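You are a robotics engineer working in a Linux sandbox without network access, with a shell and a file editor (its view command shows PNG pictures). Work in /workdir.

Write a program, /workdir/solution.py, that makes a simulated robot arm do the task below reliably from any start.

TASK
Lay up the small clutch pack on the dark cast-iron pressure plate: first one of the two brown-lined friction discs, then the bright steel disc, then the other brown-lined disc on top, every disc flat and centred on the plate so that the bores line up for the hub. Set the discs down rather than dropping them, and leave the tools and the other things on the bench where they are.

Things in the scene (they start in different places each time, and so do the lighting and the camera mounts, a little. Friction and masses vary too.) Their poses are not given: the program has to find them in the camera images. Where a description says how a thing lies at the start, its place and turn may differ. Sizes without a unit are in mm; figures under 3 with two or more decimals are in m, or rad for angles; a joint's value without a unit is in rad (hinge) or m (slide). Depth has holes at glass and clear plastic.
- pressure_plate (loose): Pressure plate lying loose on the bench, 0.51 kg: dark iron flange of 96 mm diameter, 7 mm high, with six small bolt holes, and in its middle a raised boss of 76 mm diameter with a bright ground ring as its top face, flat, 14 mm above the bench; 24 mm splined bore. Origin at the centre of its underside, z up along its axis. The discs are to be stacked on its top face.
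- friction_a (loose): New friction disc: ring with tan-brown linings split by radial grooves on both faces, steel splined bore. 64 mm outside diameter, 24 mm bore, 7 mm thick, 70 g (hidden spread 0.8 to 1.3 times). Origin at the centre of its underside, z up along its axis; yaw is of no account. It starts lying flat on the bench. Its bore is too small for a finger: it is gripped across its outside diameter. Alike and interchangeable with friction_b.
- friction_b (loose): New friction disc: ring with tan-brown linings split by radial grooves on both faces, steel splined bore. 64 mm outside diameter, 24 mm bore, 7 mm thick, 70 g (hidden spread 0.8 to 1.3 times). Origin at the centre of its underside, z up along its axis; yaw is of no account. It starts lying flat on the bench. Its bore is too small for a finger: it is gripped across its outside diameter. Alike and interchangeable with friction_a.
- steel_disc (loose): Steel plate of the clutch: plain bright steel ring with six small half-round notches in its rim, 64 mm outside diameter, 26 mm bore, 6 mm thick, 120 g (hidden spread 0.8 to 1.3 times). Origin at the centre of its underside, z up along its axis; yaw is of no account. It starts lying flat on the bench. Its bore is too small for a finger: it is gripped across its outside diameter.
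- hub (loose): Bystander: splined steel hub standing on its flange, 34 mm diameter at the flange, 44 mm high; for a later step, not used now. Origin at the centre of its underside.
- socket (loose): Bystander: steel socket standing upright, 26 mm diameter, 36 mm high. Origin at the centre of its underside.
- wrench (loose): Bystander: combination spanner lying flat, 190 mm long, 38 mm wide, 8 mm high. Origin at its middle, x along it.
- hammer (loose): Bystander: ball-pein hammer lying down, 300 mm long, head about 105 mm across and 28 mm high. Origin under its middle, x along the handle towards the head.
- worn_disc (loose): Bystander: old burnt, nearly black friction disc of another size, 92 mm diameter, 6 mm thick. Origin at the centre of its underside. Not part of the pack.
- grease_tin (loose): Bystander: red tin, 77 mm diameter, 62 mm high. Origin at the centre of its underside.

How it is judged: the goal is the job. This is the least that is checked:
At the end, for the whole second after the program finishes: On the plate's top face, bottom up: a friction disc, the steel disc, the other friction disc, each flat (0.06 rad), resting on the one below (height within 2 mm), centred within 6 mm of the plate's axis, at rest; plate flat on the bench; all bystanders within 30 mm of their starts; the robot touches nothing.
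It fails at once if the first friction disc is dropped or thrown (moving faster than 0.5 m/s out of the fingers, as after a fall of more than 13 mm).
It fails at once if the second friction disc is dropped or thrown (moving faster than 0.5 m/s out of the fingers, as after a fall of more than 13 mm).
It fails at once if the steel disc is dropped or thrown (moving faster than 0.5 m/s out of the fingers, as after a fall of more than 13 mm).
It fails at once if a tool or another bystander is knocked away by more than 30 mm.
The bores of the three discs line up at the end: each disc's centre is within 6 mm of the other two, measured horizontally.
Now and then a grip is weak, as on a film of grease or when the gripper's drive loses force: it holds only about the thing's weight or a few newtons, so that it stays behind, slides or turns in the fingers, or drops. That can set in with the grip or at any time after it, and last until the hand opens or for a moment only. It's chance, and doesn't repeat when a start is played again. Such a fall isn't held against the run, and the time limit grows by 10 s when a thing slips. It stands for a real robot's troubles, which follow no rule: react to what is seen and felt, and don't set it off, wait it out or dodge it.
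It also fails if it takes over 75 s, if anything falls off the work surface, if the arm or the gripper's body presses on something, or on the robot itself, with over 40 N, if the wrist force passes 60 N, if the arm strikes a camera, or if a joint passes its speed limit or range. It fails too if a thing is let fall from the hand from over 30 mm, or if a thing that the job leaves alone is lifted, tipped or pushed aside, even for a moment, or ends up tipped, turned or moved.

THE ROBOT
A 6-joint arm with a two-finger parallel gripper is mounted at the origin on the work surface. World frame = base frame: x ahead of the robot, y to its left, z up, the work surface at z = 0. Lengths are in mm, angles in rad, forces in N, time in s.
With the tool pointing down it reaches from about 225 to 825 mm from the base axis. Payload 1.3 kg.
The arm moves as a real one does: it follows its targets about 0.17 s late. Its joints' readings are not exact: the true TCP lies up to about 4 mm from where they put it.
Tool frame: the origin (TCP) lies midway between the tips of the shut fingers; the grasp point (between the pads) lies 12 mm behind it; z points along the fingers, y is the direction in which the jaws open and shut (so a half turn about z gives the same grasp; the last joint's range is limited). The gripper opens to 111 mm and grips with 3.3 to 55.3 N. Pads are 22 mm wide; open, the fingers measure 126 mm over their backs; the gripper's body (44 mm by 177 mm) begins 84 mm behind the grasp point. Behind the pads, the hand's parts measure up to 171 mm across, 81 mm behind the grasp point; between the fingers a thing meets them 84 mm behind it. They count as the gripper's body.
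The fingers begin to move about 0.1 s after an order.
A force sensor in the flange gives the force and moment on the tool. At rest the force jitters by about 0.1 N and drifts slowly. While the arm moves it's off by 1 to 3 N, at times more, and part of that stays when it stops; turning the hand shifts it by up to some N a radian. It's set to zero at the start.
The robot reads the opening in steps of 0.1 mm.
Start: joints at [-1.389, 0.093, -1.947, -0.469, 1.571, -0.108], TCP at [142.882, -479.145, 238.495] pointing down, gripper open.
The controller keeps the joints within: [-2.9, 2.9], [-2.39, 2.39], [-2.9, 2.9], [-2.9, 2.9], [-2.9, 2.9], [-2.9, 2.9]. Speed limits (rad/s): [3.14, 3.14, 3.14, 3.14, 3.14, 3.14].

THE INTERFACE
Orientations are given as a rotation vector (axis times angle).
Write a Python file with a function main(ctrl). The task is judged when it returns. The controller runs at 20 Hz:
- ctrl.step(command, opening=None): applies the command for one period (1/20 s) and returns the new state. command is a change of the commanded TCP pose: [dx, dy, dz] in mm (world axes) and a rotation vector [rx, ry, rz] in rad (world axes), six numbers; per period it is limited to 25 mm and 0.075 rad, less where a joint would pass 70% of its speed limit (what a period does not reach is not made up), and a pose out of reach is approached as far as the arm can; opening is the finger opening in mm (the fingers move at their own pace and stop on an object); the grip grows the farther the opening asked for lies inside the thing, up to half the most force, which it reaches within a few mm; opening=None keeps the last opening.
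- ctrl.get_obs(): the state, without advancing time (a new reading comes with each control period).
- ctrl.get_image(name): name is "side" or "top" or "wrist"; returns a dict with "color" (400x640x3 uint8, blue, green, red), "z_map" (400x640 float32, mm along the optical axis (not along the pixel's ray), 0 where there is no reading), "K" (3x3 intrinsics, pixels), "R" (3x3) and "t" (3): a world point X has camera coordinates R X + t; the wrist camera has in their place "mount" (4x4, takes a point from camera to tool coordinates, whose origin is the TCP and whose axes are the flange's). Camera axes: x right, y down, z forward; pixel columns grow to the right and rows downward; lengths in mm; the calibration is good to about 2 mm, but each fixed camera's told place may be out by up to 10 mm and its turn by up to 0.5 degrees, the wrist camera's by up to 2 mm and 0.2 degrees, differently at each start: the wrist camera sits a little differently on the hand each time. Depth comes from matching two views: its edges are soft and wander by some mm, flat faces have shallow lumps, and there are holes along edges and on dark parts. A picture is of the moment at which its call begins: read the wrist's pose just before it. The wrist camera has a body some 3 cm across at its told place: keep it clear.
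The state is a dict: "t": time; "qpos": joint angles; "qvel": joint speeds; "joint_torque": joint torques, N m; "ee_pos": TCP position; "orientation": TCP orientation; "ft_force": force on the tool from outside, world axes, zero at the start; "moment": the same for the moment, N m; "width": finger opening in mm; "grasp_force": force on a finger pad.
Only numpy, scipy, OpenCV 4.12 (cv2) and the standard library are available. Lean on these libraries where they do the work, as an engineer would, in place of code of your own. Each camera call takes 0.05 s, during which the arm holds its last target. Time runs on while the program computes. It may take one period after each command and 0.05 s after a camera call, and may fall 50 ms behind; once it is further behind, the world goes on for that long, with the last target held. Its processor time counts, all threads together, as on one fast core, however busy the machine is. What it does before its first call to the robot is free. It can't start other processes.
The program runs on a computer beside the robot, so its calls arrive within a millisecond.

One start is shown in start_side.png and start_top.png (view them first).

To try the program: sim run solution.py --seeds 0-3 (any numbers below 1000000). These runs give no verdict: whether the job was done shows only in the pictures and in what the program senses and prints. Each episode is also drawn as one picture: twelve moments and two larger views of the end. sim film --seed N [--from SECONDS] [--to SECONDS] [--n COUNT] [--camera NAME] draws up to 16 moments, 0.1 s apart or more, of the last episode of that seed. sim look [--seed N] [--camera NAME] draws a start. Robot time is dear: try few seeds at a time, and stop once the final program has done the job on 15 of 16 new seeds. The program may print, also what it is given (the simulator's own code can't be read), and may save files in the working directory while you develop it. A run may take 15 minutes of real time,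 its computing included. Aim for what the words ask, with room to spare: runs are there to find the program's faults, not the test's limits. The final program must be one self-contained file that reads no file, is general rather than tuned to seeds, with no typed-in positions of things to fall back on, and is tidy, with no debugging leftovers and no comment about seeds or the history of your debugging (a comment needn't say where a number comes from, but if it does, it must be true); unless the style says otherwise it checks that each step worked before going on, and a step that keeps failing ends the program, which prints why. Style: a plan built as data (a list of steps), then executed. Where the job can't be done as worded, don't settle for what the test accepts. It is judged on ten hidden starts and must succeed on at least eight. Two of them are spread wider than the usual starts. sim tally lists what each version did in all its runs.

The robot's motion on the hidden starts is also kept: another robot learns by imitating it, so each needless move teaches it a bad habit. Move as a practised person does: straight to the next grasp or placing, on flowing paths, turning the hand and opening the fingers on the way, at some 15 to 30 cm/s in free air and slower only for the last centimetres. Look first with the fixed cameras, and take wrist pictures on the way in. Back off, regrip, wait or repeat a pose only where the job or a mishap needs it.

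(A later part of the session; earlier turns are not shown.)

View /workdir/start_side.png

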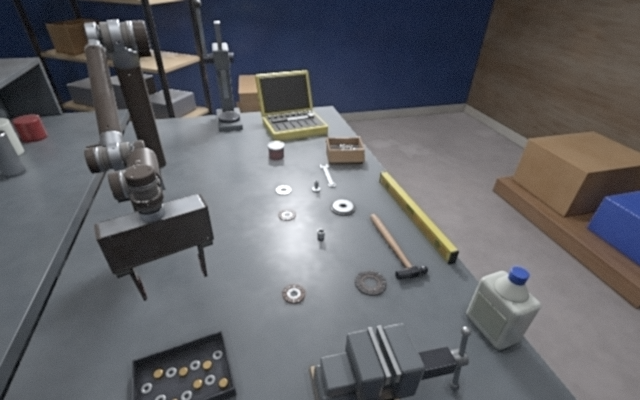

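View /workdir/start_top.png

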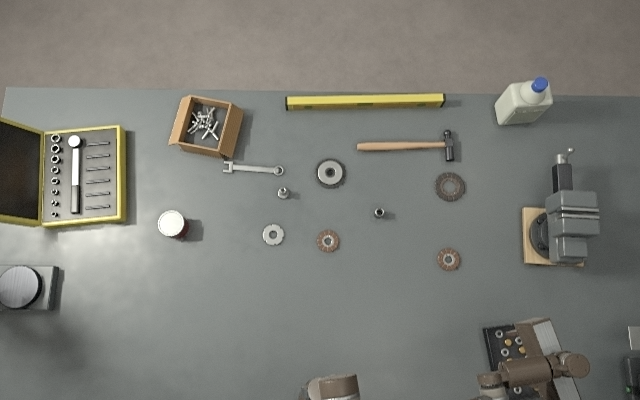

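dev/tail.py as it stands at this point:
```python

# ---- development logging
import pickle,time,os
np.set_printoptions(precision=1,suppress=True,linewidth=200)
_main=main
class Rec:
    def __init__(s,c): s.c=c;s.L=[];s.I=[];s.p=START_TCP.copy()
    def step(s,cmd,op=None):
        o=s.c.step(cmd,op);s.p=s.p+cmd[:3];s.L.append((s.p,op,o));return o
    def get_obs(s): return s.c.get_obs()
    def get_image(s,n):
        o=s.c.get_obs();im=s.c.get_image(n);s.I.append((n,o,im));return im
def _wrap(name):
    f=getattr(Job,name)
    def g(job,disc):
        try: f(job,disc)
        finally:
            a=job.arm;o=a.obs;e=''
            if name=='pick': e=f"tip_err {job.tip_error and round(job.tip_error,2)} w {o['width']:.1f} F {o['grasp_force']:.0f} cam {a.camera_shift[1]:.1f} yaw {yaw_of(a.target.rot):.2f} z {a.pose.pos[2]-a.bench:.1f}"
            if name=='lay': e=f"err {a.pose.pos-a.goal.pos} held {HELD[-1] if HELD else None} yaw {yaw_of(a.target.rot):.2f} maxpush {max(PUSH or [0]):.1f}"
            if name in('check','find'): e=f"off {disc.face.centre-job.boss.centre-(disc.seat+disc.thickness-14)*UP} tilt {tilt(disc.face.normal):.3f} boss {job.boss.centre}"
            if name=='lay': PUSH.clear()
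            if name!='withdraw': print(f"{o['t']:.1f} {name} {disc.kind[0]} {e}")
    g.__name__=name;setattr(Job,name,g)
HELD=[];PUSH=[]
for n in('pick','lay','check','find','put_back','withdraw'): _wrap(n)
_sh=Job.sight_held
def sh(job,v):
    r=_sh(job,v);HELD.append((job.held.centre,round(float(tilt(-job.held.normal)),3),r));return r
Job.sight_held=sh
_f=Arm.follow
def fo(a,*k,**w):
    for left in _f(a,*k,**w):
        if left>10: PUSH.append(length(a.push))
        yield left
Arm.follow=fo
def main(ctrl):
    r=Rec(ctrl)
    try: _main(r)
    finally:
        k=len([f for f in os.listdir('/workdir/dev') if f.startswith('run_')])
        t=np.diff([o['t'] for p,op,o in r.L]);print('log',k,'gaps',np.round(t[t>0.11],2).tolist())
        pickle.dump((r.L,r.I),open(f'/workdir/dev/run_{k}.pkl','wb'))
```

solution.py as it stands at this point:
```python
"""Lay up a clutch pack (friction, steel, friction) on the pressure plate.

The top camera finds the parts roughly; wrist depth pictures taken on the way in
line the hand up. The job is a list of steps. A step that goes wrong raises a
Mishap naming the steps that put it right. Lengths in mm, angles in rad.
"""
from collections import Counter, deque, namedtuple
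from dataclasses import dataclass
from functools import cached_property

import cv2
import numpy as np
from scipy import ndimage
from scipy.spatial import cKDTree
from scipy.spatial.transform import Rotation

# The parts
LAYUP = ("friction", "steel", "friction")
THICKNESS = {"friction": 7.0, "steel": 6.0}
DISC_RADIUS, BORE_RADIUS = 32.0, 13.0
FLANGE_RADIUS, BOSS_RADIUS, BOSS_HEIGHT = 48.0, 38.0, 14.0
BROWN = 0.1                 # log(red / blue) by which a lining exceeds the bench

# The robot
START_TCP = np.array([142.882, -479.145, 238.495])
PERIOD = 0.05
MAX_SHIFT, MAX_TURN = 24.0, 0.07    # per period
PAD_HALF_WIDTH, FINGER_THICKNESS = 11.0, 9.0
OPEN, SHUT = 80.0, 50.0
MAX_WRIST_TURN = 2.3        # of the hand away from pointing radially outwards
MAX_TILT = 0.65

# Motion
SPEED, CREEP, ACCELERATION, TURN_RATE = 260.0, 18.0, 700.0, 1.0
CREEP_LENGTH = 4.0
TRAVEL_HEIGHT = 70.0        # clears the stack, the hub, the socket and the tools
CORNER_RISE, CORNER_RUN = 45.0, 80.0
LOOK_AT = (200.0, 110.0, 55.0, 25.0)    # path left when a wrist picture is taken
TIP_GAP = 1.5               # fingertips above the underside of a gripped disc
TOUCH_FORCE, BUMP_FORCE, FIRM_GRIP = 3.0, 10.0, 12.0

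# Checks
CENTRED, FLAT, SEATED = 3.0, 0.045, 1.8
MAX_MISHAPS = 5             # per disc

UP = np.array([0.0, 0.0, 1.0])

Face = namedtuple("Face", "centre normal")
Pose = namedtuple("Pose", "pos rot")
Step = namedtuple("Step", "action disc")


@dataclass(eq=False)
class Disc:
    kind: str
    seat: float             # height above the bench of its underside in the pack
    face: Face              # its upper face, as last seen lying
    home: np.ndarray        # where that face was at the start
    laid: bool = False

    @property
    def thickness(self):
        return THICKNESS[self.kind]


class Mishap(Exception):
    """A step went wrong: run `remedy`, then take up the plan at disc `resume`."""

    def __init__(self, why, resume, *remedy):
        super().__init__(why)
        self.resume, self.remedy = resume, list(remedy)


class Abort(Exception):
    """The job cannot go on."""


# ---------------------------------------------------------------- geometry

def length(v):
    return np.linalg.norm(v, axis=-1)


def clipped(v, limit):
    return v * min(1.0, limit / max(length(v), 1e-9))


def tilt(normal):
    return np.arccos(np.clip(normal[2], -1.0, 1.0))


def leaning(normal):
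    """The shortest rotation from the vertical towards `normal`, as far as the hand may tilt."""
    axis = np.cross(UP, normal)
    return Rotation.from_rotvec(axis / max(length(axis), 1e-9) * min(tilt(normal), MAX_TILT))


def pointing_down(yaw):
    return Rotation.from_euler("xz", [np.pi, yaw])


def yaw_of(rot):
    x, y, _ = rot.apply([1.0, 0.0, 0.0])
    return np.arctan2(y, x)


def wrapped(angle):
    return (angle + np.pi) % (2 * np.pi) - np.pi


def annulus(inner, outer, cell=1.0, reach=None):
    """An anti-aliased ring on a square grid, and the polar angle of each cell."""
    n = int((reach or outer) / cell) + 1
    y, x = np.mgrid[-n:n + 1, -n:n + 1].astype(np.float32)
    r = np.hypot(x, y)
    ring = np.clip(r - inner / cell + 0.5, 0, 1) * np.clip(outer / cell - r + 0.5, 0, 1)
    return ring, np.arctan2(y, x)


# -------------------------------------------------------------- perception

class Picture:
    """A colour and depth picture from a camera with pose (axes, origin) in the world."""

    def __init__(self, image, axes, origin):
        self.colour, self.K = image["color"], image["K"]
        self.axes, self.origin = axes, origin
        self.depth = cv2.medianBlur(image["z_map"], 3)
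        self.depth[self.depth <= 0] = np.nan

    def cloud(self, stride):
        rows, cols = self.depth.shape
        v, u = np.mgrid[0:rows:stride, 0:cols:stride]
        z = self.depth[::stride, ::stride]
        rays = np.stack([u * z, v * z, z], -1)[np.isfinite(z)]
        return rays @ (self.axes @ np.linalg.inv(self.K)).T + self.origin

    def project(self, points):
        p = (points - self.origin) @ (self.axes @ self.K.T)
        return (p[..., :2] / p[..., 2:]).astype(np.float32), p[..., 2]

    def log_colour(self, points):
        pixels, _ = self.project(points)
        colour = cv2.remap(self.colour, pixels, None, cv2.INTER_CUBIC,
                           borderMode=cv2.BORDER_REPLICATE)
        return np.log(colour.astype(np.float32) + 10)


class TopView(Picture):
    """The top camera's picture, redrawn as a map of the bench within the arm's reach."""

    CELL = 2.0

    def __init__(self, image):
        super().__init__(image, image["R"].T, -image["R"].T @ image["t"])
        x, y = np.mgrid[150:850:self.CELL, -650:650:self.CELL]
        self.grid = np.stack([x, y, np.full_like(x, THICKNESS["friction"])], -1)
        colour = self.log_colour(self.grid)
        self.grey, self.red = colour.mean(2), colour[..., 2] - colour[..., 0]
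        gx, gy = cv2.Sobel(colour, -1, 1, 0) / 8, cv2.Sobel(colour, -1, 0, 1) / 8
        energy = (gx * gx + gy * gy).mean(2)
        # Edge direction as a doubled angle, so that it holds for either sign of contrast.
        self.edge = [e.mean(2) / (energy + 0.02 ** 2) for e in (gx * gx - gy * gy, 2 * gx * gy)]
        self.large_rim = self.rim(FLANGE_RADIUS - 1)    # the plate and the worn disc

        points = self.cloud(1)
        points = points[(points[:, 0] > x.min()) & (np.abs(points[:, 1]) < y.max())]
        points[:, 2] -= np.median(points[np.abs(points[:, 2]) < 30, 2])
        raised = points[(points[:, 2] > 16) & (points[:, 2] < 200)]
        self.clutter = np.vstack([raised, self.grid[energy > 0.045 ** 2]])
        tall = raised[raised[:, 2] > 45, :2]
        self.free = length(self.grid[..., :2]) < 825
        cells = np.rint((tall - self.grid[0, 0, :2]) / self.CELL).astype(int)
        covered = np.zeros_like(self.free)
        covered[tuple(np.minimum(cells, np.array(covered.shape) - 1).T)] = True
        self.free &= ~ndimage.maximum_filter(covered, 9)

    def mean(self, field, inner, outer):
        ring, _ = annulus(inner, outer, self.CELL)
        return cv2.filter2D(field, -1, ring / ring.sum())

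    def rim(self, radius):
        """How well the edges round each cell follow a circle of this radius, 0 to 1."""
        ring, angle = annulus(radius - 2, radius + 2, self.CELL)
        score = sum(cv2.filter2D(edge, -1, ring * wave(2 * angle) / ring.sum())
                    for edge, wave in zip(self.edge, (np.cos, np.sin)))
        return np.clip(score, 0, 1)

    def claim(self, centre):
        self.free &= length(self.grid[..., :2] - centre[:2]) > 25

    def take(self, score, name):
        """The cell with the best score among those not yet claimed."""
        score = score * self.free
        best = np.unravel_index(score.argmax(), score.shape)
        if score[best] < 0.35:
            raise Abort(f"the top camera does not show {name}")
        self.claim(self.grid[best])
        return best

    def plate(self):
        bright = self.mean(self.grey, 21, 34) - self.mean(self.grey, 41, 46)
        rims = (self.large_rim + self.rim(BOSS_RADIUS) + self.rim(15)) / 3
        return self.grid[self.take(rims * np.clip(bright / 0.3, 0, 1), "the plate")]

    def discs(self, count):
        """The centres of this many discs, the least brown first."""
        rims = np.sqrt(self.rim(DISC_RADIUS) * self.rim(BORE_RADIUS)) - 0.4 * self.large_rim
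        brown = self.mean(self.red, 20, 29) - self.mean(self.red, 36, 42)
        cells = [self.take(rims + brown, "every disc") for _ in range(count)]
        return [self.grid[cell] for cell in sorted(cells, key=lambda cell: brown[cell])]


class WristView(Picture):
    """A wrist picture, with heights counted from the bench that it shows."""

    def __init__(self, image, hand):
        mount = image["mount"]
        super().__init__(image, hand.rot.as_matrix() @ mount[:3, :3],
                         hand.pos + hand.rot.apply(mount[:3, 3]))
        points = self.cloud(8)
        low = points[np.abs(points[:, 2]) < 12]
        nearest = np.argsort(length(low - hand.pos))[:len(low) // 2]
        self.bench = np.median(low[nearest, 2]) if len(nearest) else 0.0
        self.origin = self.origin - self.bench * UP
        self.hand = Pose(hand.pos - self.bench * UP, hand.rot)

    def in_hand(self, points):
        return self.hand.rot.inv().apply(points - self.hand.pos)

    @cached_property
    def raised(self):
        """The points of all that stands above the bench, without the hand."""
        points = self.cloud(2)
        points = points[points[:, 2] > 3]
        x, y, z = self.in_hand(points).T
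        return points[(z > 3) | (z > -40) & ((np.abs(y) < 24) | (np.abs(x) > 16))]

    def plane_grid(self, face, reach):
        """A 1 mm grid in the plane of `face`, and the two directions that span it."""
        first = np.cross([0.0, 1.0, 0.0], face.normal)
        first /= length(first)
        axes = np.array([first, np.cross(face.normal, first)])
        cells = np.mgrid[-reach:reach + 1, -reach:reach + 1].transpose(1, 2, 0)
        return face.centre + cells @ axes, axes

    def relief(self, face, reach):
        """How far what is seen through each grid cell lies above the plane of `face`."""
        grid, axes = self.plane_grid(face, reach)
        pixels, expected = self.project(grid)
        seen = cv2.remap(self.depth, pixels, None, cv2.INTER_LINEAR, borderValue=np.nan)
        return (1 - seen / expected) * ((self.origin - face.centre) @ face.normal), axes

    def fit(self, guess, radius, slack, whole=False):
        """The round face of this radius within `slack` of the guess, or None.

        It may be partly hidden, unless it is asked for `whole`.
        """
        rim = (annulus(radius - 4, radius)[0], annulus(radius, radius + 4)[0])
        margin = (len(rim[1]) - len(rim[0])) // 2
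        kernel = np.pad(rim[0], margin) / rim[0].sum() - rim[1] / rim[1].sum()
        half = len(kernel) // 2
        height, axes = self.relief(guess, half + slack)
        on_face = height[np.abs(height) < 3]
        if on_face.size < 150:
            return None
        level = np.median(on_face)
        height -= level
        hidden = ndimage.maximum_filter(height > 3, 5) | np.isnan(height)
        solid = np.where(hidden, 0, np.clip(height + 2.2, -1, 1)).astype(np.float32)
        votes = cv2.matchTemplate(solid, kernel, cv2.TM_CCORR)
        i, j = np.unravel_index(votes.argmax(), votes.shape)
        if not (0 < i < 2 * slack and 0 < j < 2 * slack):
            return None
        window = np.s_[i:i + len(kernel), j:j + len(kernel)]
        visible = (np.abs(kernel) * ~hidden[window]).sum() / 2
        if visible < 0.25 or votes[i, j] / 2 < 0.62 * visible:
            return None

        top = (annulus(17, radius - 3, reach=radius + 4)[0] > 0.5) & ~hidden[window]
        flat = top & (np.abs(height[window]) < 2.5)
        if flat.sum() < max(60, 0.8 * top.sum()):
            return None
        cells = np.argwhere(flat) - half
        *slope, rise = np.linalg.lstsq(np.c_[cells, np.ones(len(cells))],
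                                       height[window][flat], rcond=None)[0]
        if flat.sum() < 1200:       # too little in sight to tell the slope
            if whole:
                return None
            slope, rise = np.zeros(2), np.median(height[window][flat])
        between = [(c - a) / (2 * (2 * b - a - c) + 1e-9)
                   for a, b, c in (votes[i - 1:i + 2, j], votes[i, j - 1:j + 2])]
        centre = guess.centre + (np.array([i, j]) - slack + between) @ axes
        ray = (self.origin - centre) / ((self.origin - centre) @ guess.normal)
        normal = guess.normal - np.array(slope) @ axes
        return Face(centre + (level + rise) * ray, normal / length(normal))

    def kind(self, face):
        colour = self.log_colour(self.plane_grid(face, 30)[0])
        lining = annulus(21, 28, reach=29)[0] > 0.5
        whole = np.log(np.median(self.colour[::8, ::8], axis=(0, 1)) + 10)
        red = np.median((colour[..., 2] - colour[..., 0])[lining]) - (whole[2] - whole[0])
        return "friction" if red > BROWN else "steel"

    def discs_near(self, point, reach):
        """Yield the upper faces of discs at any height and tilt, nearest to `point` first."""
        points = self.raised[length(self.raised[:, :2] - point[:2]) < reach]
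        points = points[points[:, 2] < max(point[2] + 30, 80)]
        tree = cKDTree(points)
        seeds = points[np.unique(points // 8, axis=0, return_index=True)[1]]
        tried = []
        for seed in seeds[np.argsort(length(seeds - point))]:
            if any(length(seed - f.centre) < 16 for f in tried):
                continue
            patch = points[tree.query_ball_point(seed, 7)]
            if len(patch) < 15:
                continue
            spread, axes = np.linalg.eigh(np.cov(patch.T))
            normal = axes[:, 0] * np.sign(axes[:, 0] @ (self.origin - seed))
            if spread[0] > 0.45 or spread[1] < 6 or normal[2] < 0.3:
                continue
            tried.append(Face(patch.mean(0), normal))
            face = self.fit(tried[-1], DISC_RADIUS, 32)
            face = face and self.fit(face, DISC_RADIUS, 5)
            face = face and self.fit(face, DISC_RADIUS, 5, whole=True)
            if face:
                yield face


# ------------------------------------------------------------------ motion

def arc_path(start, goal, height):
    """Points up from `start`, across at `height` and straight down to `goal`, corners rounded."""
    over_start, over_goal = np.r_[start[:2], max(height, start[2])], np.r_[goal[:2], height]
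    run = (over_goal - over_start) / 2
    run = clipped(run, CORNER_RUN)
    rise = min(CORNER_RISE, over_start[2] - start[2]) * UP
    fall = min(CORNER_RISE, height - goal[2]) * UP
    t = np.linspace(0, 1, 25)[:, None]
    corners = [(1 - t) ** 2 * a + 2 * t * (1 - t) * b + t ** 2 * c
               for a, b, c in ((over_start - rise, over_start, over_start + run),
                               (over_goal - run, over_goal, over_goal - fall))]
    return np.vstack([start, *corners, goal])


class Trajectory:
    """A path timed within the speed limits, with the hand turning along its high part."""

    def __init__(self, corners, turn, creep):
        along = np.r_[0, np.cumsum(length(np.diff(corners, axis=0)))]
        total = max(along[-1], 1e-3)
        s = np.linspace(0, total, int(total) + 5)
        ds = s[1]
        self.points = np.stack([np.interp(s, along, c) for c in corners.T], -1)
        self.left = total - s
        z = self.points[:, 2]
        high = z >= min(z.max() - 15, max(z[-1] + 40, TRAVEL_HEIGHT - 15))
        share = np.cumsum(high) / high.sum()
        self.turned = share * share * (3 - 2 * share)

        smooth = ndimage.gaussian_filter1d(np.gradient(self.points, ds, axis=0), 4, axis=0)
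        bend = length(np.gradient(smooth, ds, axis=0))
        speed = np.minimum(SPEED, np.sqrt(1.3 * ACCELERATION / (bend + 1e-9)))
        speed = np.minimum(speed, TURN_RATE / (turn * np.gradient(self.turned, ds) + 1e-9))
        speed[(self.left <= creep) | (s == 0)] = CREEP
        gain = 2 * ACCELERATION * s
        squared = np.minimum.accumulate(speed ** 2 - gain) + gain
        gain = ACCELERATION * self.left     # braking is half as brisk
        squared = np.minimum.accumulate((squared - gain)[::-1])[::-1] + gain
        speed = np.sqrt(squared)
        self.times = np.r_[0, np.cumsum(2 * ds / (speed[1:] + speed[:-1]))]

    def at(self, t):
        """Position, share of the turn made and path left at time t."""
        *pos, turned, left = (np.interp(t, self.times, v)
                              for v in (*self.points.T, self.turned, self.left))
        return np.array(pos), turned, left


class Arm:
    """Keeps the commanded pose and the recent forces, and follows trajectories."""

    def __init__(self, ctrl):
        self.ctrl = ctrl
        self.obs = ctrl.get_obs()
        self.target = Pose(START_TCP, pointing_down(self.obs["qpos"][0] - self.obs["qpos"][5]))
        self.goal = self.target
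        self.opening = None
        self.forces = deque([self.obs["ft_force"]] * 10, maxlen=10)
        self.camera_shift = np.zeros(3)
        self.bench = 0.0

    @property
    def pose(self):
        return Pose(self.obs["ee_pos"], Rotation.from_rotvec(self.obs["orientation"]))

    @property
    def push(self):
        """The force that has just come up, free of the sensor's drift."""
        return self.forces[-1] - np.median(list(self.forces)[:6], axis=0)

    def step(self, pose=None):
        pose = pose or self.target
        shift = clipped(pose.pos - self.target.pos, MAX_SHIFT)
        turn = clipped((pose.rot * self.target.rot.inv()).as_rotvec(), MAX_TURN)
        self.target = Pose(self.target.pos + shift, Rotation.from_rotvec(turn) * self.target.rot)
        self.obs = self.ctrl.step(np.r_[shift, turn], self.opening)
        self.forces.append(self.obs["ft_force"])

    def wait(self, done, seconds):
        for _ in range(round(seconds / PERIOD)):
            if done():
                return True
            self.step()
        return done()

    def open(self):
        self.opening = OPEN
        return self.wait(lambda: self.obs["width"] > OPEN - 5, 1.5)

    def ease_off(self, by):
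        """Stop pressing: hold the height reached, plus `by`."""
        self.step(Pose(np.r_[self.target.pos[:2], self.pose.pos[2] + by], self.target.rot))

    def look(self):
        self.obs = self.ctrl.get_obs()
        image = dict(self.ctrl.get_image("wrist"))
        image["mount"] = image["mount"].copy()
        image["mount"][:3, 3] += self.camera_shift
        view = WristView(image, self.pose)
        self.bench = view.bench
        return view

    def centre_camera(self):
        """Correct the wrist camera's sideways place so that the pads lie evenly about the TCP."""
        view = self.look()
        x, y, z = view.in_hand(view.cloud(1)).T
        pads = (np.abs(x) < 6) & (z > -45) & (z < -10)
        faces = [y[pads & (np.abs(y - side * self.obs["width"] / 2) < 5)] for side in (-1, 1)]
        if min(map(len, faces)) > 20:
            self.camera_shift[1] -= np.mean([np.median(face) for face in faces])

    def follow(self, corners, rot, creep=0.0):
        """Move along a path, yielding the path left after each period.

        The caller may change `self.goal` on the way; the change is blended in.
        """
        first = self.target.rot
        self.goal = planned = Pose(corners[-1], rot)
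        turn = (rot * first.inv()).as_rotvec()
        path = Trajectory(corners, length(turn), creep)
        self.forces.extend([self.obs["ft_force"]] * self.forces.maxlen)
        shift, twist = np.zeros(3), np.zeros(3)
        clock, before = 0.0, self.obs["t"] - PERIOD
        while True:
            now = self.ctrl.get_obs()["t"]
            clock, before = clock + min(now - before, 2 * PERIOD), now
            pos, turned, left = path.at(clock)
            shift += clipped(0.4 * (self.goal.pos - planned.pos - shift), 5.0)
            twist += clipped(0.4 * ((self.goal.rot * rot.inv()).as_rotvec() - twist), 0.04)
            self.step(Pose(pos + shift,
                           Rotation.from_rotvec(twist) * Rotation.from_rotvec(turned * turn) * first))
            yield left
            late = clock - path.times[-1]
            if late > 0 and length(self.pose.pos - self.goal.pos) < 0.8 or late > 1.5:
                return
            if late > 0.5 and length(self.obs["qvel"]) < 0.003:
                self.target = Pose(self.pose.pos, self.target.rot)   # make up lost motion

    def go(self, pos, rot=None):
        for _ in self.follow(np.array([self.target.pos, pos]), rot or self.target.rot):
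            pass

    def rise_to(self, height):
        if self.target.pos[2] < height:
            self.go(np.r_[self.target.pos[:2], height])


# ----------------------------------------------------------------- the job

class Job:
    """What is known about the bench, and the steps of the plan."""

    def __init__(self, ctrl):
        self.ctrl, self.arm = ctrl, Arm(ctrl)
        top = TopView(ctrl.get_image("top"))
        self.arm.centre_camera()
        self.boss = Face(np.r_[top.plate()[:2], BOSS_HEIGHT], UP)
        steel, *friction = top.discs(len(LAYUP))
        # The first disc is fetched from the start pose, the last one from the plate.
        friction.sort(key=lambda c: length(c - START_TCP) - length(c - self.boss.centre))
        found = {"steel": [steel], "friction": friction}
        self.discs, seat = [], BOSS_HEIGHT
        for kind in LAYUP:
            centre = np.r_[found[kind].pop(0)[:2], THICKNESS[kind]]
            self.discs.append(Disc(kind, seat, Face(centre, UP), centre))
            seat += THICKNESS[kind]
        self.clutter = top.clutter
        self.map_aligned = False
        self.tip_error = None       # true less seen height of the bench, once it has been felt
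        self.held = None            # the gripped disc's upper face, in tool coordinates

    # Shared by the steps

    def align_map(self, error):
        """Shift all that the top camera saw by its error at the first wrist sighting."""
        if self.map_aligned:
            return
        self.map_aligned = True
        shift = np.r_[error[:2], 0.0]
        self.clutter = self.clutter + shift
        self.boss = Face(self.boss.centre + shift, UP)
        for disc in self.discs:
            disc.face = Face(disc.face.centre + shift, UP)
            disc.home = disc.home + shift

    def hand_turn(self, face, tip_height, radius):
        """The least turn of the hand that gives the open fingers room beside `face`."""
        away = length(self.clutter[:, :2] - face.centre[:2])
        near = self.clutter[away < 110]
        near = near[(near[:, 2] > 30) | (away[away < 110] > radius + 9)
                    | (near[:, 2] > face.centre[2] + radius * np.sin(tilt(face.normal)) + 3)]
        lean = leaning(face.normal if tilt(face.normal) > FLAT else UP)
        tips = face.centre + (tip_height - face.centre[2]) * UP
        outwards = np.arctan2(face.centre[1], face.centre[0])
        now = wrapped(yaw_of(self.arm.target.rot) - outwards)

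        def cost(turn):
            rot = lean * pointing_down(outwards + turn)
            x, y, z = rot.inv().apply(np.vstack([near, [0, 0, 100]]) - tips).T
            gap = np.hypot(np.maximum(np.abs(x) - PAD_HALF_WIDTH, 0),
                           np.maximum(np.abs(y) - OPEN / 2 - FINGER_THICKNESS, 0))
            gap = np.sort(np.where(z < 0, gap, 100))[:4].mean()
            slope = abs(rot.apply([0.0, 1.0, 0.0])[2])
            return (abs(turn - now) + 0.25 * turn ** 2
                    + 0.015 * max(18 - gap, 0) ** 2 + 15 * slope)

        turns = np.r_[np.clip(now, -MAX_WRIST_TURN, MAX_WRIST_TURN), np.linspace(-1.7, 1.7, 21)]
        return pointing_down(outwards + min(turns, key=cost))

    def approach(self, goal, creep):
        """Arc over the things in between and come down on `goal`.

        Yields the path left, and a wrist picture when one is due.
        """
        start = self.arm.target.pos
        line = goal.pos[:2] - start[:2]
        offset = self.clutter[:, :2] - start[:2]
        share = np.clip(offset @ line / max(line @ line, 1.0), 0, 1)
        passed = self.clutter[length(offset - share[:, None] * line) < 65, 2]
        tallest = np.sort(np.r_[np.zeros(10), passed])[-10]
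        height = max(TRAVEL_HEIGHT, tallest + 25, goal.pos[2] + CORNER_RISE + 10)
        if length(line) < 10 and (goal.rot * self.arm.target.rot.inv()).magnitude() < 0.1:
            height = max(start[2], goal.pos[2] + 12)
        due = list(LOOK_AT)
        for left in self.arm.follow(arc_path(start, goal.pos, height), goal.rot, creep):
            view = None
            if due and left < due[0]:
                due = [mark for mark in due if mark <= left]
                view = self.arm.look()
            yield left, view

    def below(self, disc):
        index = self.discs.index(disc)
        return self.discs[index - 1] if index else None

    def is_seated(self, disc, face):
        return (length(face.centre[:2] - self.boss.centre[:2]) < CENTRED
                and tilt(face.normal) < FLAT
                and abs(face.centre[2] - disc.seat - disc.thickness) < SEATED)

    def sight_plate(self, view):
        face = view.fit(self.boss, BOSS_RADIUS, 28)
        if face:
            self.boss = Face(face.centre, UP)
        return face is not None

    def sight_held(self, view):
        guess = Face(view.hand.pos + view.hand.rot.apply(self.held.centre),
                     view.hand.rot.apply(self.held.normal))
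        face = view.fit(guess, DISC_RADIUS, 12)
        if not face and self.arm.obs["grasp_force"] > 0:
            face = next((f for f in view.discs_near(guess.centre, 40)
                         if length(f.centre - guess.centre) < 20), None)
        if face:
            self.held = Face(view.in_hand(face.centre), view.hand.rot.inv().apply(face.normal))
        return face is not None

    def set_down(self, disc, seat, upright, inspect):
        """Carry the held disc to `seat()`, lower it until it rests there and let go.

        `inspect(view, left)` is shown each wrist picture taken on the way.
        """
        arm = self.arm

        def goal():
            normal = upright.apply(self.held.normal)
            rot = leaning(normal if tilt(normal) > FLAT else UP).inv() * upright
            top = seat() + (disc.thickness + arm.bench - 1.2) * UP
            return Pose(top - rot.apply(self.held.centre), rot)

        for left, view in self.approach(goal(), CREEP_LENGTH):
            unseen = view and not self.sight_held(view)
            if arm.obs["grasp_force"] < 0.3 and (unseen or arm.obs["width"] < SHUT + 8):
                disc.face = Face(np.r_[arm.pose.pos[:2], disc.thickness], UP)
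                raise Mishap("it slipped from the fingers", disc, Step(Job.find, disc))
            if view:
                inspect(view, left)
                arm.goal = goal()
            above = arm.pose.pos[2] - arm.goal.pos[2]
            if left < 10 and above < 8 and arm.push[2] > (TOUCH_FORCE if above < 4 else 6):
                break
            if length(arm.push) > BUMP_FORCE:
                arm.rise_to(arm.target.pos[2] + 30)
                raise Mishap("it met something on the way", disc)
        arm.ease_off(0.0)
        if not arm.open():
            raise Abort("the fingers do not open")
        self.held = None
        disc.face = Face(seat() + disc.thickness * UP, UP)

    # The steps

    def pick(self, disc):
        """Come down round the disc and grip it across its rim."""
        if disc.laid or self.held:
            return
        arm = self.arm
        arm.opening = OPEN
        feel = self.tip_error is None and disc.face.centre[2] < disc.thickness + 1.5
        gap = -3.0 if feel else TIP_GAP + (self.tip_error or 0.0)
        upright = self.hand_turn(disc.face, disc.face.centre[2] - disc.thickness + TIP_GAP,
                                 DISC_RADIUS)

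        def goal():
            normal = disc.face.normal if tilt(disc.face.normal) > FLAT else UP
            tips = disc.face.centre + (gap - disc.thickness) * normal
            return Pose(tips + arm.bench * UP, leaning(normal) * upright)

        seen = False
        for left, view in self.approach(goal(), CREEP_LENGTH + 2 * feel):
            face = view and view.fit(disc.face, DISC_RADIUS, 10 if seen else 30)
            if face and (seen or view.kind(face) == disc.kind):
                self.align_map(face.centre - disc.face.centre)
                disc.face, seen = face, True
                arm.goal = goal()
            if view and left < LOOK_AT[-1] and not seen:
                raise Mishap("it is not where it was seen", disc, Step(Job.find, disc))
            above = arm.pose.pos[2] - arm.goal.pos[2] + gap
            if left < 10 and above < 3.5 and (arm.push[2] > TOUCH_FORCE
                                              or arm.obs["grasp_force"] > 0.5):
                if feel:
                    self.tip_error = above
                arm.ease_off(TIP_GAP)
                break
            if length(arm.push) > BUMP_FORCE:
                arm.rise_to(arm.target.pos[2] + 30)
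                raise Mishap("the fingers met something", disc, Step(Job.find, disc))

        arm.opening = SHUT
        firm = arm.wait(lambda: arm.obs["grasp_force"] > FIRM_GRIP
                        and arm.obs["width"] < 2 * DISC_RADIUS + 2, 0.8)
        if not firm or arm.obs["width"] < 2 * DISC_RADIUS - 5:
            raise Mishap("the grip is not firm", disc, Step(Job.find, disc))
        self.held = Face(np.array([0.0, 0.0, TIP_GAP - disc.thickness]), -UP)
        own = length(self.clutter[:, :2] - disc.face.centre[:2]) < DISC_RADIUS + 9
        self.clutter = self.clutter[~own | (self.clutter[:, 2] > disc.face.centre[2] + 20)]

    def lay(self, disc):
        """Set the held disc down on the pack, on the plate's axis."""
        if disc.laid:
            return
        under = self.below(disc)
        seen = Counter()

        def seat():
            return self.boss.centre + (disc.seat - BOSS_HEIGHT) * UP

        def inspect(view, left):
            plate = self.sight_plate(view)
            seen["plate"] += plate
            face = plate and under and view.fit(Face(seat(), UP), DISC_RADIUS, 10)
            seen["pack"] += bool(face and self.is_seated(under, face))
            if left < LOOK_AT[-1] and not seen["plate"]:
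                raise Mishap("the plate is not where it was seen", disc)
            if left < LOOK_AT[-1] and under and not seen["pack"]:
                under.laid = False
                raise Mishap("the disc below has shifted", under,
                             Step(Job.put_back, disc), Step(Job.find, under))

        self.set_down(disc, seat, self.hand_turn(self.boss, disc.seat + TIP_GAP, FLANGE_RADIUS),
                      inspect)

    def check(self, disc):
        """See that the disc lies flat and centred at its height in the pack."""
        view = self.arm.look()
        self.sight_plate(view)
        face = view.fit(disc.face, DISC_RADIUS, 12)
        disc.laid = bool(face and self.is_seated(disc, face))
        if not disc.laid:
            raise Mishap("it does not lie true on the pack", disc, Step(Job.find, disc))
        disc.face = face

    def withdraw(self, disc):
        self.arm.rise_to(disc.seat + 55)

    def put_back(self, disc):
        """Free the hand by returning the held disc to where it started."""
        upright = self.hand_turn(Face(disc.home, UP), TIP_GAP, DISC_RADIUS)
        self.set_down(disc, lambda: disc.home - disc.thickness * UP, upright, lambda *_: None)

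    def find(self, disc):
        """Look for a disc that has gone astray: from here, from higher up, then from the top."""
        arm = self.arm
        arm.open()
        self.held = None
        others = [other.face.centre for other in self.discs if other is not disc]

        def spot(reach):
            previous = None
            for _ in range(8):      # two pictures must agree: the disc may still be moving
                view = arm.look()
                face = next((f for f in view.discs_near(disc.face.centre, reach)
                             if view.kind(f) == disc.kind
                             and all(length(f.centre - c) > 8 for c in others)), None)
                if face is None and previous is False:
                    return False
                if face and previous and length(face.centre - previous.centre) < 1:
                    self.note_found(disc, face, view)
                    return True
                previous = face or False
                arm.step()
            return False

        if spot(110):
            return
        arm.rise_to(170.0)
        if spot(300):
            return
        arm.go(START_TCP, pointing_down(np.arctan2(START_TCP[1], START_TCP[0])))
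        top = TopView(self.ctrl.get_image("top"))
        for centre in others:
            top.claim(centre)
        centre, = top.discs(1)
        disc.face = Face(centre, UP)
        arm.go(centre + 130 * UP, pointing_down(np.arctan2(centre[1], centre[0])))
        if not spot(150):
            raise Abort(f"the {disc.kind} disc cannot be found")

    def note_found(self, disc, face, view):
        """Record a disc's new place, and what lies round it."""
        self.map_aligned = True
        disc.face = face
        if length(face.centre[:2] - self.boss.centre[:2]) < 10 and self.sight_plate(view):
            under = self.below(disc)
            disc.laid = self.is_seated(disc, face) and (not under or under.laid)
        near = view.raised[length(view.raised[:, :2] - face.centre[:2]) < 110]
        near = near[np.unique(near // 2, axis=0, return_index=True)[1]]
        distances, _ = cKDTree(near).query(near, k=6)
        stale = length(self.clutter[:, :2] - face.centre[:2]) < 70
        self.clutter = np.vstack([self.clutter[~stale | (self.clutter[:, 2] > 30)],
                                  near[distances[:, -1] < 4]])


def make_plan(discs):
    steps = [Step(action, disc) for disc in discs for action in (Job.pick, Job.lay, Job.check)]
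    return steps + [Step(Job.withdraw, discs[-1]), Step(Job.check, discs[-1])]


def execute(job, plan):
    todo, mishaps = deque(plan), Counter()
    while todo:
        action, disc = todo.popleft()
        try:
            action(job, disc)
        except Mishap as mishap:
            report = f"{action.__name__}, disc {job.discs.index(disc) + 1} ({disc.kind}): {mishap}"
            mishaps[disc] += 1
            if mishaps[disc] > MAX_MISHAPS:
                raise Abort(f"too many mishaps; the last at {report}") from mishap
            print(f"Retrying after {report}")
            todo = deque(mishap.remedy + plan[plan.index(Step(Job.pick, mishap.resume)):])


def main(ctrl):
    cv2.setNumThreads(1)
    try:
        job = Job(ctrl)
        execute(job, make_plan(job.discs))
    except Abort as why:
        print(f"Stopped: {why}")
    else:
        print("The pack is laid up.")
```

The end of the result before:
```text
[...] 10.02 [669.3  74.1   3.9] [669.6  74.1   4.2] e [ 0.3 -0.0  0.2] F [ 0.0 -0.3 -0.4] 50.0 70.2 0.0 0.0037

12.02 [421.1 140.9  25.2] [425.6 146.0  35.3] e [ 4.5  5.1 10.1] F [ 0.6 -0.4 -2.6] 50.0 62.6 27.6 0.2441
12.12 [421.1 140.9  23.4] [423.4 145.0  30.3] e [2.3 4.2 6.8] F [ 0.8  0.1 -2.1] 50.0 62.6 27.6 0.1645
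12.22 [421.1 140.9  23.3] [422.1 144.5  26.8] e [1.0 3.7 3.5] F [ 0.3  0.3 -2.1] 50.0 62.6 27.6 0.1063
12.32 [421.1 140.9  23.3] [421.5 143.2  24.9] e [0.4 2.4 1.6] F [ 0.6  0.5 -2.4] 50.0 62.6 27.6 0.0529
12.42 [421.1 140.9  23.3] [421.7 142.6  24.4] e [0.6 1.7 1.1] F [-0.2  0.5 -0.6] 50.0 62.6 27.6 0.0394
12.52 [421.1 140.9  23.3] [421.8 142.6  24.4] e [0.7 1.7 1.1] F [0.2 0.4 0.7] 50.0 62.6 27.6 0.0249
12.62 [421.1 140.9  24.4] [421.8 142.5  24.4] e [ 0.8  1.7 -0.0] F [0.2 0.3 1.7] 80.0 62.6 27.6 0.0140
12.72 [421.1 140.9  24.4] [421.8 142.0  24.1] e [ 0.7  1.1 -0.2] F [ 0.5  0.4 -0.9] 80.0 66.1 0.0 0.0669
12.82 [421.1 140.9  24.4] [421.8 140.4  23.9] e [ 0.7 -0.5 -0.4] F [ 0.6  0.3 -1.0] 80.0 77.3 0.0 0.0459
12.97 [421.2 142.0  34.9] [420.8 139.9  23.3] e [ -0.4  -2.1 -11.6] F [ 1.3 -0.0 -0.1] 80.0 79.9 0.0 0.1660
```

```bash
cd /workdir; cat > dev/ledge.py <<'E'
import sys;sys.path.insert(0,'.')
from solution import *
import pickle
np.set_printoptions(precision=2,suppress=True,linewidth=200)
S=[]
for k in range(8):
    d=pickle.load(open(f'dev/cap_{k}.pkl','rb'));S.append((f'cap{k}',d['obs'],d['wrist']))
for k in range(2):
    L,I=pickle.load(open(f'dev/run_{k}.pkl','rb'))
    for j in (1,2,4): S.append((f'run{k}',I[j][1],I[j][2]))
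ims=[]
for n,o,im in S:
    v=WristView(im,Pose(o['ee_pos'],Rotation.from_rotvec(o['orientation'])))
    x,y,z=v.in_hand(v.cloud(1)).T;w=o['width']/2
    pads=(np.abs(x)<6)&(z>-45)&(z<-10)
    f=[np.median(y[pads&(np.abs(y-s*w)<5)]) for s in(-1,1)];y=y-np.mean(f)
    body=(z<-106)&(z>-114)&(np.abs(y)<40)
    r=[]
    for s in(-1,1):
        m=(s*y-w>0.9)&(s*y-w<2.0)&(np.abs(z+52)<6)&(np.abs(x)<7)
        m2=(s*y-w>4)&(s*y-w<5.5)&(np.abs(z+95)<5)&(x<15)
        r+=[(m.sum(),round(float(np.median(z[m])),2) if m.any() else 0),(m2.sum(),round(float(np.median(z[m2])),2) if m2.any() else 0)]
    print(n,'y %.2f gap %.2f x %.2f'%(np.mean(f),f[1]-f[0]-2*w,np.median(x[body])),[(int(a),b) for a,b in r],'bench %.2f'%v.bench,im['mount'][:3,3])
    img=np.full((900,260,3),255,'u1');m=(z<3)&(z>-108)&(y<0)&(x<14)
    img[np.clip(880+z[m]*8,0,899).astype(int),np.clip(200+(y[m]+w)*8,0,259).astype(int)]=0;ims.append(img)
cv2.imwrite('dev/c.png',np.hstack(ims[:4]+ims[9:10]+ims[12:13]))
E
python dev/ledge.py
```

View /workdir/dev/c.png

```text
cap0 y 2.39 gap 0.22 x 21.61 [(88, -52.58), (5, -94.95), (85, -52.05), (6, -94.83)] bench 4.08 [  80.21  -23.08 -165.08]
cap1 y 1.97 gap 0.55 x 22.67 [(75, -52.12), (0, 0), (104, -52.09), (0, 0)] bench 3.38 [  80.21  -23.08 -165.07]
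cap2 y 0.46 gap 0.12 x 21.86 [(84, -51.91), (3, -94.74), (117, -51.9), (0, 0)] bench 3.30 [  80.21  -23.08 -165.07]
cap3 y 1.71 gap 0.26 x 23.12 [(71, -50.27), (0, 0), (107, -50.25), (0, 0)] bench 1.95 [  80.2   -23.08 -165.07]
cap4 y 2.10 gap 0.50 x 20.96 [(60, -51.2), (22, -94.22), (90, -51.09), (25, -94.1)] bench 2.40 [  80.21  -23.08 -165.07]
cap5 y 2.25 gap -0.72 x 24.20 [(72, -51.41), (0, 0), (152, -51.69), (0, 0)] bench 4.39 [  80.21  -23.08 -165.07]
cap6 y 1.28 gap 0.35 x 22.74 [(71, -52.2), (0, 0), (126, -52.5), (0, 0)] bench 3.73 [  80.2   -23.07 -165.07]
cap7 y 2.39 gap -0.07 x 22.78 [(87, -53.52), (0, 0), (117, -53.52), (0, 0)] bench 5.53 [  80.21  -23.08 -165.07]
run0 y 2.47 gap 0.11 x 21.60 [(80, -52.37), (7, -95.0), (90, -52.09), (7, -94.83)] bench 2.15 [  80.21  -23.08 -165.08]
run0 y 2.52 gap -0.16 x 21.60 [(73, -52.39), (12, -95.22), (88, -52.35), (15, -95.01)] bench 2.28 [  80.21  -23.08 -165.08]
run0 y 2.48 gap 0.03 x 21.59 [(81, -52.26), (13, -95.8), (98, -52.3), (18, -94.97)] bench 2.36 [  80.21  -23.08 -165.08]
run1 y 0.50 gap 0.10 x 21.87 [(80, -51.89), (0, 0), (89, -51.87), (1, -94.25)] bench 1.41 [  80.21  -23.08 -165.07]
run1 y 0.41 gap 0.57 x 21.86 [(78, -51.89), (0, 0), (118, -51.68), (4, -94.54)] bench 1.67 [  80.21  -23.08 -165.07]
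run1 y 0.49 gap 0.29 x 21.86 [(74, -51.98), (1, -95.65), (119, -51.81), (0, 0)] bench 1.97 [  80.21  -23.08 -165.07]
```

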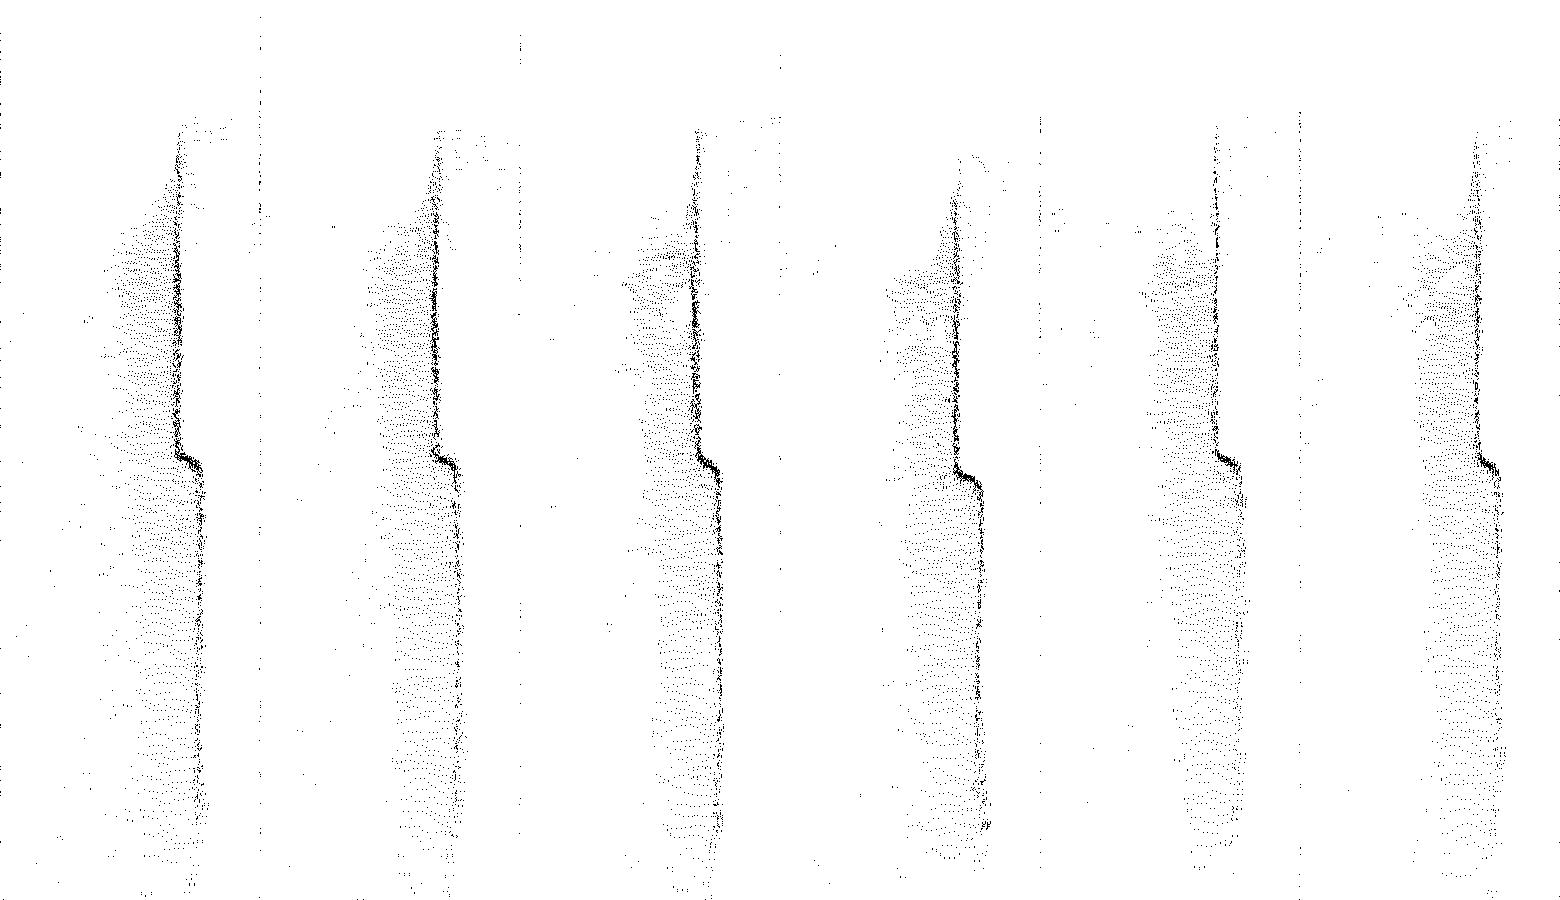

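```bash
cd /workdir; cat > dev/ed.py <<'E'
s=open('solution.py').read()
def rep(a,b):
    global s
    assert s.count(a)==1,a
    s=s.replace(a,b)
def between(a,b,c):
    global s
    i=s.index(a);j=s.index(b,i);s=s[:i]+c+s[j:]
def save(): open('solution.py','w').write(s)
E
python - <<'E'
exec(open('dev/ed.py').read())
rep("OPEN, SHUT = 80.0, 50.0","PAD_LENGTH, BODY_HALF_WIDTH = 52.0, 22.0\nOPEN, SHUT = 82.0, 50.0")
rep("LOOK_AT = (200.0, 110.0, 55.0, 25.0)    #","LOOK_AT = (140.0, 65.0, 25.0)   #")
rep("TIP_GAP = 1.5 ","TIP_GAP = 1.7 ")
rep("= 3.0, 10.0, 12.0","= 3.0, 14.0, 12.0")
between("    def centre_camera","    def follow",'''    def calibrate_camera(self):
        """Correct the wrist camera's place from what it sees of the gripper's body and pads."""
        view = self.look()
        x, y, z = view.in_hand(view.cloud(1)).T
        half = self.obs["width"] / 2

        def error(values, expected):
            return np.median(values) - expected if len(values) > 20 else 0.0

        dx = error(x[(np.abs(z + 110) < 4) & (np.abs(y) < 40)], BODY_HALF_WIDTH)
        middle = np.abs(x - dx) < 7
        dy = np.mean([error(y[middle & (np.abs(z + 28) < 18) & (np.abs(y - side) < 5)], side)
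                      for side in (-half, half)])
        pad_ends = middle & (np.abs(np.abs(y - dy) - half - 1.45) < 0.55)
        dz = error(z[pad_ends & (np.abs(z + PAD_LENGTH) < 6)], -PAD_LENGTH)
        self.camera_shift -= np.clip([dx, dy, dz], -3.5, 3.5)

''')
rep("centre_camera","calibrate_camera")
between("            late = clock","    def go(",'''            late = clock - path.times[-1]
            miss = self.pose.pos - self.goal.pos
            if late > 0 and abs(miss[2]) < 1.2 and length(miss) < 2.2:
                return
            if late > 0.4 and length(miss) < 3 or late > 1.5:
                return
            if late > 0.7 and not made_up:      # the controller cut a command short
                self.target, made_up = Pose(self.pose.pos, self.target.rot), True

''')
rep('''        clock, before = 0.0, self.obs["t"] - PERIOD
''','''        clock, before, made_up = 0.0, self.obs["t"] - PERIOD, False
''')
rep('''        speed[(self.left <= creep) | (s == 0)] = CREEP
''','''        speed = np.minimum(speed, CREEP + 7 * s)    # ease away from the start
        speed[self.left <= creep] = CREEP
''')
rep("        self.tip_error = None       # true less seen height of the bench, once it has been felt\n","")
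rep('''        feel = self.tip_error is None and disc.face.centre[2] < disc.thickness + 1.5
        gap = -3.0 if feel else TIP_GAP + (self.tip_error or 0.0)
''','')
rep("(gap - disc.thickness) * normal","(TIP_GAP - disc.thickness) * normal")
rep("CREEP_LENGTH + 2 * feel","CREEP_LENGTH")
between('''            above = arm.pose.pos[2] - arm.goal.pos[2] + gap''',"            if length(arm.push) > BUMP_FORCE:\n                arm.rise_to(arm.target.pos[2] + 30)\n                raise Mishap(\"the fingers",'''            touched = left < 10 and (arm.push[2] > TOUCH_FORCE or arm.obs["grasp_force"] > 0.5)
            if touched and arm.pose.pos[2] < arm.goal.pos[2] + 2:
                arm.ease_off(TIP_GAP)
                break
''')
rep("arm.bench - 1.2)","arm.bench - 0.6)")
rep('''arm.obs["width"] < SHUT + 8):
''','''arm.obs["width"] < 2 * DISC_RADIUS - 4):
                arm.ease_off(max(10.0, arm.target.pos[2] - arm.pose.pos[2]))
''')
rep('''else 6):
                break''','''else 6):
                arm.ease_off(0.5)
                break''')
rep("        arm.ease_off(0.0)\n","")
rep('''        outwards = np.arctan2(face.centre[1], face.centre[0])
        now = wrapped(yaw_of(self.arm.target.rot) - outwards)
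''','''        here, outwards = bearing(self.arm.target.pos), bearing(face.centre)
        now = wrapped(bearing(self.arm.target.rot.apply([1.0, 0.0, 0.0])) - here) + here - outwards
''')
between("def yaw_of","def wrapped",'''def bearing(v):
    return np.arctan2(v[1], v[0])


''')
rep("0.25 * turn ** 2","0.35 * turn ** 2")
rep('''        turns = np.r_[np.clip(now, -MAX_WRIST_TURN, MAX_WRIST_TURN), np.linspace(-1.7, 1.7, 21)]
        return pointing_down(outwards + min(turns, key=cost))''','''        turns = np.r_[now, np.linspace(-MAX_WRIST_TURN, MAX_WRIST_TURN, 25)]
        turns = turns[(np.abs(turns) <= MAX_WRIST_TURN) & (np.abs(turns - now) < 3)]
        return pointing_down(outwards + min(turns, key=cost))''')
rep("MAX_WRIST_TURN = 2.3","MAX_WRIST_TURN = 2.0")
rep("np.arctan2(START_TCP[1], START_TCP[0])","bearing(START_TCP)")
rep("np.arctan2(centre[1], centre[0])","bearing(centre)")
save()
t=open('dev/tail.py').read()
t=t.replace("tip_err {job.tip_error and round(job.tip_error,2)} ","err {a.pose.pos-a.goal.pos} ").replace("{a.camera_shift[1]:.1f}","{a.camera_shift}").replace("yaw_of(a.target.rot)","o['qpos'][5]").replace("yaw {","q6 {")
t=t.replace("maxpush {","Fmin {min(GF or [0]):.0f} maxpush {").replace("PUSH.clear()","PUSH.clear()\n            GF.clear()").replace("PUSH=[]","PUSH=[];GF=[]").replace("        yield left","        GF.append(a.obs['grasp_force'])\n        yield left")
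open('dev/tail.py','w').write(t)
E
cat solution.py dev/tail.py > dev/logged.py; sim run dev/logged.py --seeds 2-5; sim tally
```

```text
seed 2: ran (19.67 s, 0.12 s of it while the program computed)
  peaks (forces smoothed over 0.04 s; joint_speed as a share of its limit): {'wrist_N': 3.18, 'joint_speed': 0.35}
  printed:
    4.0 pick f err [ 0.1 -0.   0.2] w 62.9 F 28 cam [ 1.  -2.  -0.8] q6 -0.45 z 1.4
    7.0 lay f err [0.4 0.2 0.5] held (array([ 0.3,  0. , -5.2]), 0.008, True) q6 0.30 Fmin 28 maxpush 4.6
    7.0 check f off [-0.  -0.2 -0.4] tilt 0.007 boss [528.6 256.   13.9]
    9.7 pick s err [ 0.7 -0.2  0.6] w 62.6 F 28 cam [ 1.  -2.  -0.8] q6 -0.41 z 2.3
    12.4 lay s err [ 0.7 -0.1  0.7] held (array([ 0.1, -0.3, -3.7]), 0.008, True) q6 -0.03 Fmin 28 maxpush 4.3
    12.4 check s off [ 0.5 -0.1  0. ] tilt 0.006 boss [528.6 256.1  13.9]
    14.9 pick f err [ 0.1 -0.8  0.1] w 62.9 F 28 cam [ 1.  -2.  -0.8] q6 -0.78 z 1.5
    17.4 lay f err [0.6 0.5 0.7] held (array([ 0.9, -0.7, -5.2]), 0.005, True) q6 -0.36 Fmin 28 maxpush 4.4
    17.4 check f off [ 1.  -0.3 -0.3] tilt 0.007 boss [528.6 256.3  14. ]
    18.3 check f off [ 0.7 -0.2 -0.4] tilt 0.008 boss [528.3 256.2  14. ]
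    The pack is laid up.
    log 5 gaps []
seed 3: ran (21.23 s, 0.08 s of it while the program computed)
  peaks (forces smoothed over 0.04 s; joint_speed as a share of its limit): {'wrist_N': 3.02, 'joint_speed': 0.46}
  printed:
    3.3 pick f err [ 0.1 -0.   0.1] w 62.9 F 28 cam [-0.7 -1.9  0.3] q6 1.24 z 1.5
    7.3 lay f err [0.3 0.3 0.5] held (array([ 0.1, -0.1, -5.3]), 0.006, True) q6 1.39 Fmin 28 maxpush 3.1
    7.3 check f off [-0.   0.3 -0.4] tilt 0.005 boss [401.2 323.8  14. ]
    10.3 pick s err [ 0.5 -0.6  0.4] w 62.6 F 28 cam [-0.7 -1.9  0.3] q6 -0.08 z 2.1
    13.3 lay s err [0.3 0.7 0.7] held (array([-0.4, -0.5, -4. ]), 0.004, True) q6 0.49 Fmin 28 maxpush 4.3
    13.3 check s off [ 0.2  0.8 -0.1] tilt 0.003 boss [400.5 324.9  14.1]
    16.0 pick f err [ 0.1 -0.3  0.1] w 62.9 F 28 cam [-0.7 -1.9  0.3] q6 -0.44 z 1.6
    18.8 lay f err [0.8 1.4 1. ] held (array([ 0.2, -0.6, -5.2]), 0.004, True) q6 0.12 Fmin 28 maxpush 3.0
    18.8 check f off [ 1.6  0.1 -0.4] tilt 0.005 boss [400.4 325.2  14.1]
    19.9 check f off [ 1.5  0.7 -0.4] tilt 0.005 boss [400.4 325.2  14.1]
    The pack is laid up.
    log 4 gaps []
seed 4: ran (19.49 s, 0.09 s of it while the program computed)
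  peaks (forces smoothed over 0.04 s; joint_speed as a share of its limit): {'wrist_N': 3.08, 'joint_speed': 0.28}
  printed:
    3.4 pick f err [ 0.  -0.1  0.1] w 62.9 F 28 cam [-1.1 -1.8 -1.8] q6 0.06 z 1.4
    5.8 lay f err [0.3 0.  0.4] held (array([ 0.2, -0.7, -5.2]), 0.006, True) q6 0.56 Fmin 28 maxpush 3.2
    5.8 check f off [-0.4 -0.7 -0.4] tilt 0.003 boss [467.5 -53.7  14. ]
    8.3 pick s err [-0.1 -0.1  0. ] w 62.7 F 28 cam [-1.1 -1.8 -1.8] q6 0.76 z 1.6
    10.9 lay s err [ 0.6 -0.8  0.6] held (array([ 0.1, -0.7, -4.3]), 0.005, True) q6 0.56 Fmin 28 maxpush 3.4
    10.9 check s off [ 0.  -1.  -0.1] tilt 0.005 boss [467.6 -53.7  14. ]
    13.9 pick f err [-0.3  0.5  0.1] w 62.9 F 28 cam [-1.1 -1.8 -1.8] q6 1.08 z 1.4
    17.1 lay f err [ 0.3 -1.3  0.5] held (array([ 0.5, -0.6, -5.2]), 0.004, True) q6 0.30 Fmin 28 maxpush 3.4
    17.1 check f off [-0.7 -1.9 -0.4] tilt 0.002 boss [467.7 -53.7  14. ]
    18.1 check f off [-0.3 -1.9 -0.5] tilt 0.004 boss [467.3 -53.9  14.1]
    The pack is laid up.
    log 2 gaps []
seed 5: ran (17.72 s, 0.07 s of it while the program computed)
  peaks (forces smoothed over 0.04 s; joint_speed as a share of its limit): {'wrist_N': 3.16, 'joint_speed': 0.23}
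  printed:
    3.0 pick f err [0.1 0.  0.1] w 62.9 F 28 cam [-2.2 -2.2 -0.3] q6 0.72 z 1.3
    5.7 lay f err [ 0.6 -0.1  0.7] held (array([ 0.1, -0.3, -4.9]), 0.004, True) q6 1.33 Fmin 28 maxpush 4.2
    5.7 check f off [-0.4 -0.5 -0.4] tilt 0.004 boss [575.1 -44.6  13.9]
    8.4 pick s err [0.9 0.  0.6] w 62.5 F 28 cam [-2.2 -2.2 -0.3] q6 1.42 z 2.1
    11.0 lay s err [0.6 0.  0.8] held (array([-0.2, -0.8, -3.6]), 0.002, True) q6 0.95 Fmin 28 maxpush 3.7
    11.0 check s off [-0.2  0.3 -0.1] tilt 0.004 boss [575.4 -44.3  13.8]
    13.2 pick f err [ 0.3 -0.2  0.2] w 62.9 F 28 cam [-2.2 -2.2 -0.3] q6 1.17 z 1.4
    15.4 lay f err [0.5 0.  0.6] held (array([-0.5, -0.6, -4.9]), 0.004, True) q6 0.95 Fmin 28 maxpush 3.7
    15.4 check f off [ 0.   0.7 -0.4] tilt 0.005 boss [575.  -44.5  13.9]
    16.4 check f off [-0.1  0.5 -0.6] tilt 0.006 boss [575.  -44.5  14. ]
    The pack is laid up.
    log 3 gaps []
seed 2 drawn, picture: /workdir/pics/film_15_2.png
seed 3 drawn, picture: /workdir/pics/film_15_3.png
seed 4 drawn, picture: /workdir/pics/film_15_4.png
seed 5 drawn, picture: /workdir/pics/film_15_5.png
4 run
version 1, dev/cap.py: 8 runs, on seeds 0-7; peak wrist force 2 N, highest fall 0 mm, largest shift of a thing to be left alone 0 mm
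version 2, dev/probe.py: 1 runs, on seeds 0; peak wrist force 9 N, highest fall 0 mm, largest shift of a thing to be left alone 0 mm
version 3, dev/logged.py: 2 runs, on seeds 0-1; peak wrist force 9 N, highest fall 0 mm, largest shift of a thing to be left alone 0 mm
version 4, dev/logged.py: 4 runs, on seeds 2-5; peak wrist force 3 N, highest fall 0 mm, largest shift of a thing to be left alone 0 mm
The program as it stands hasn't run.
```

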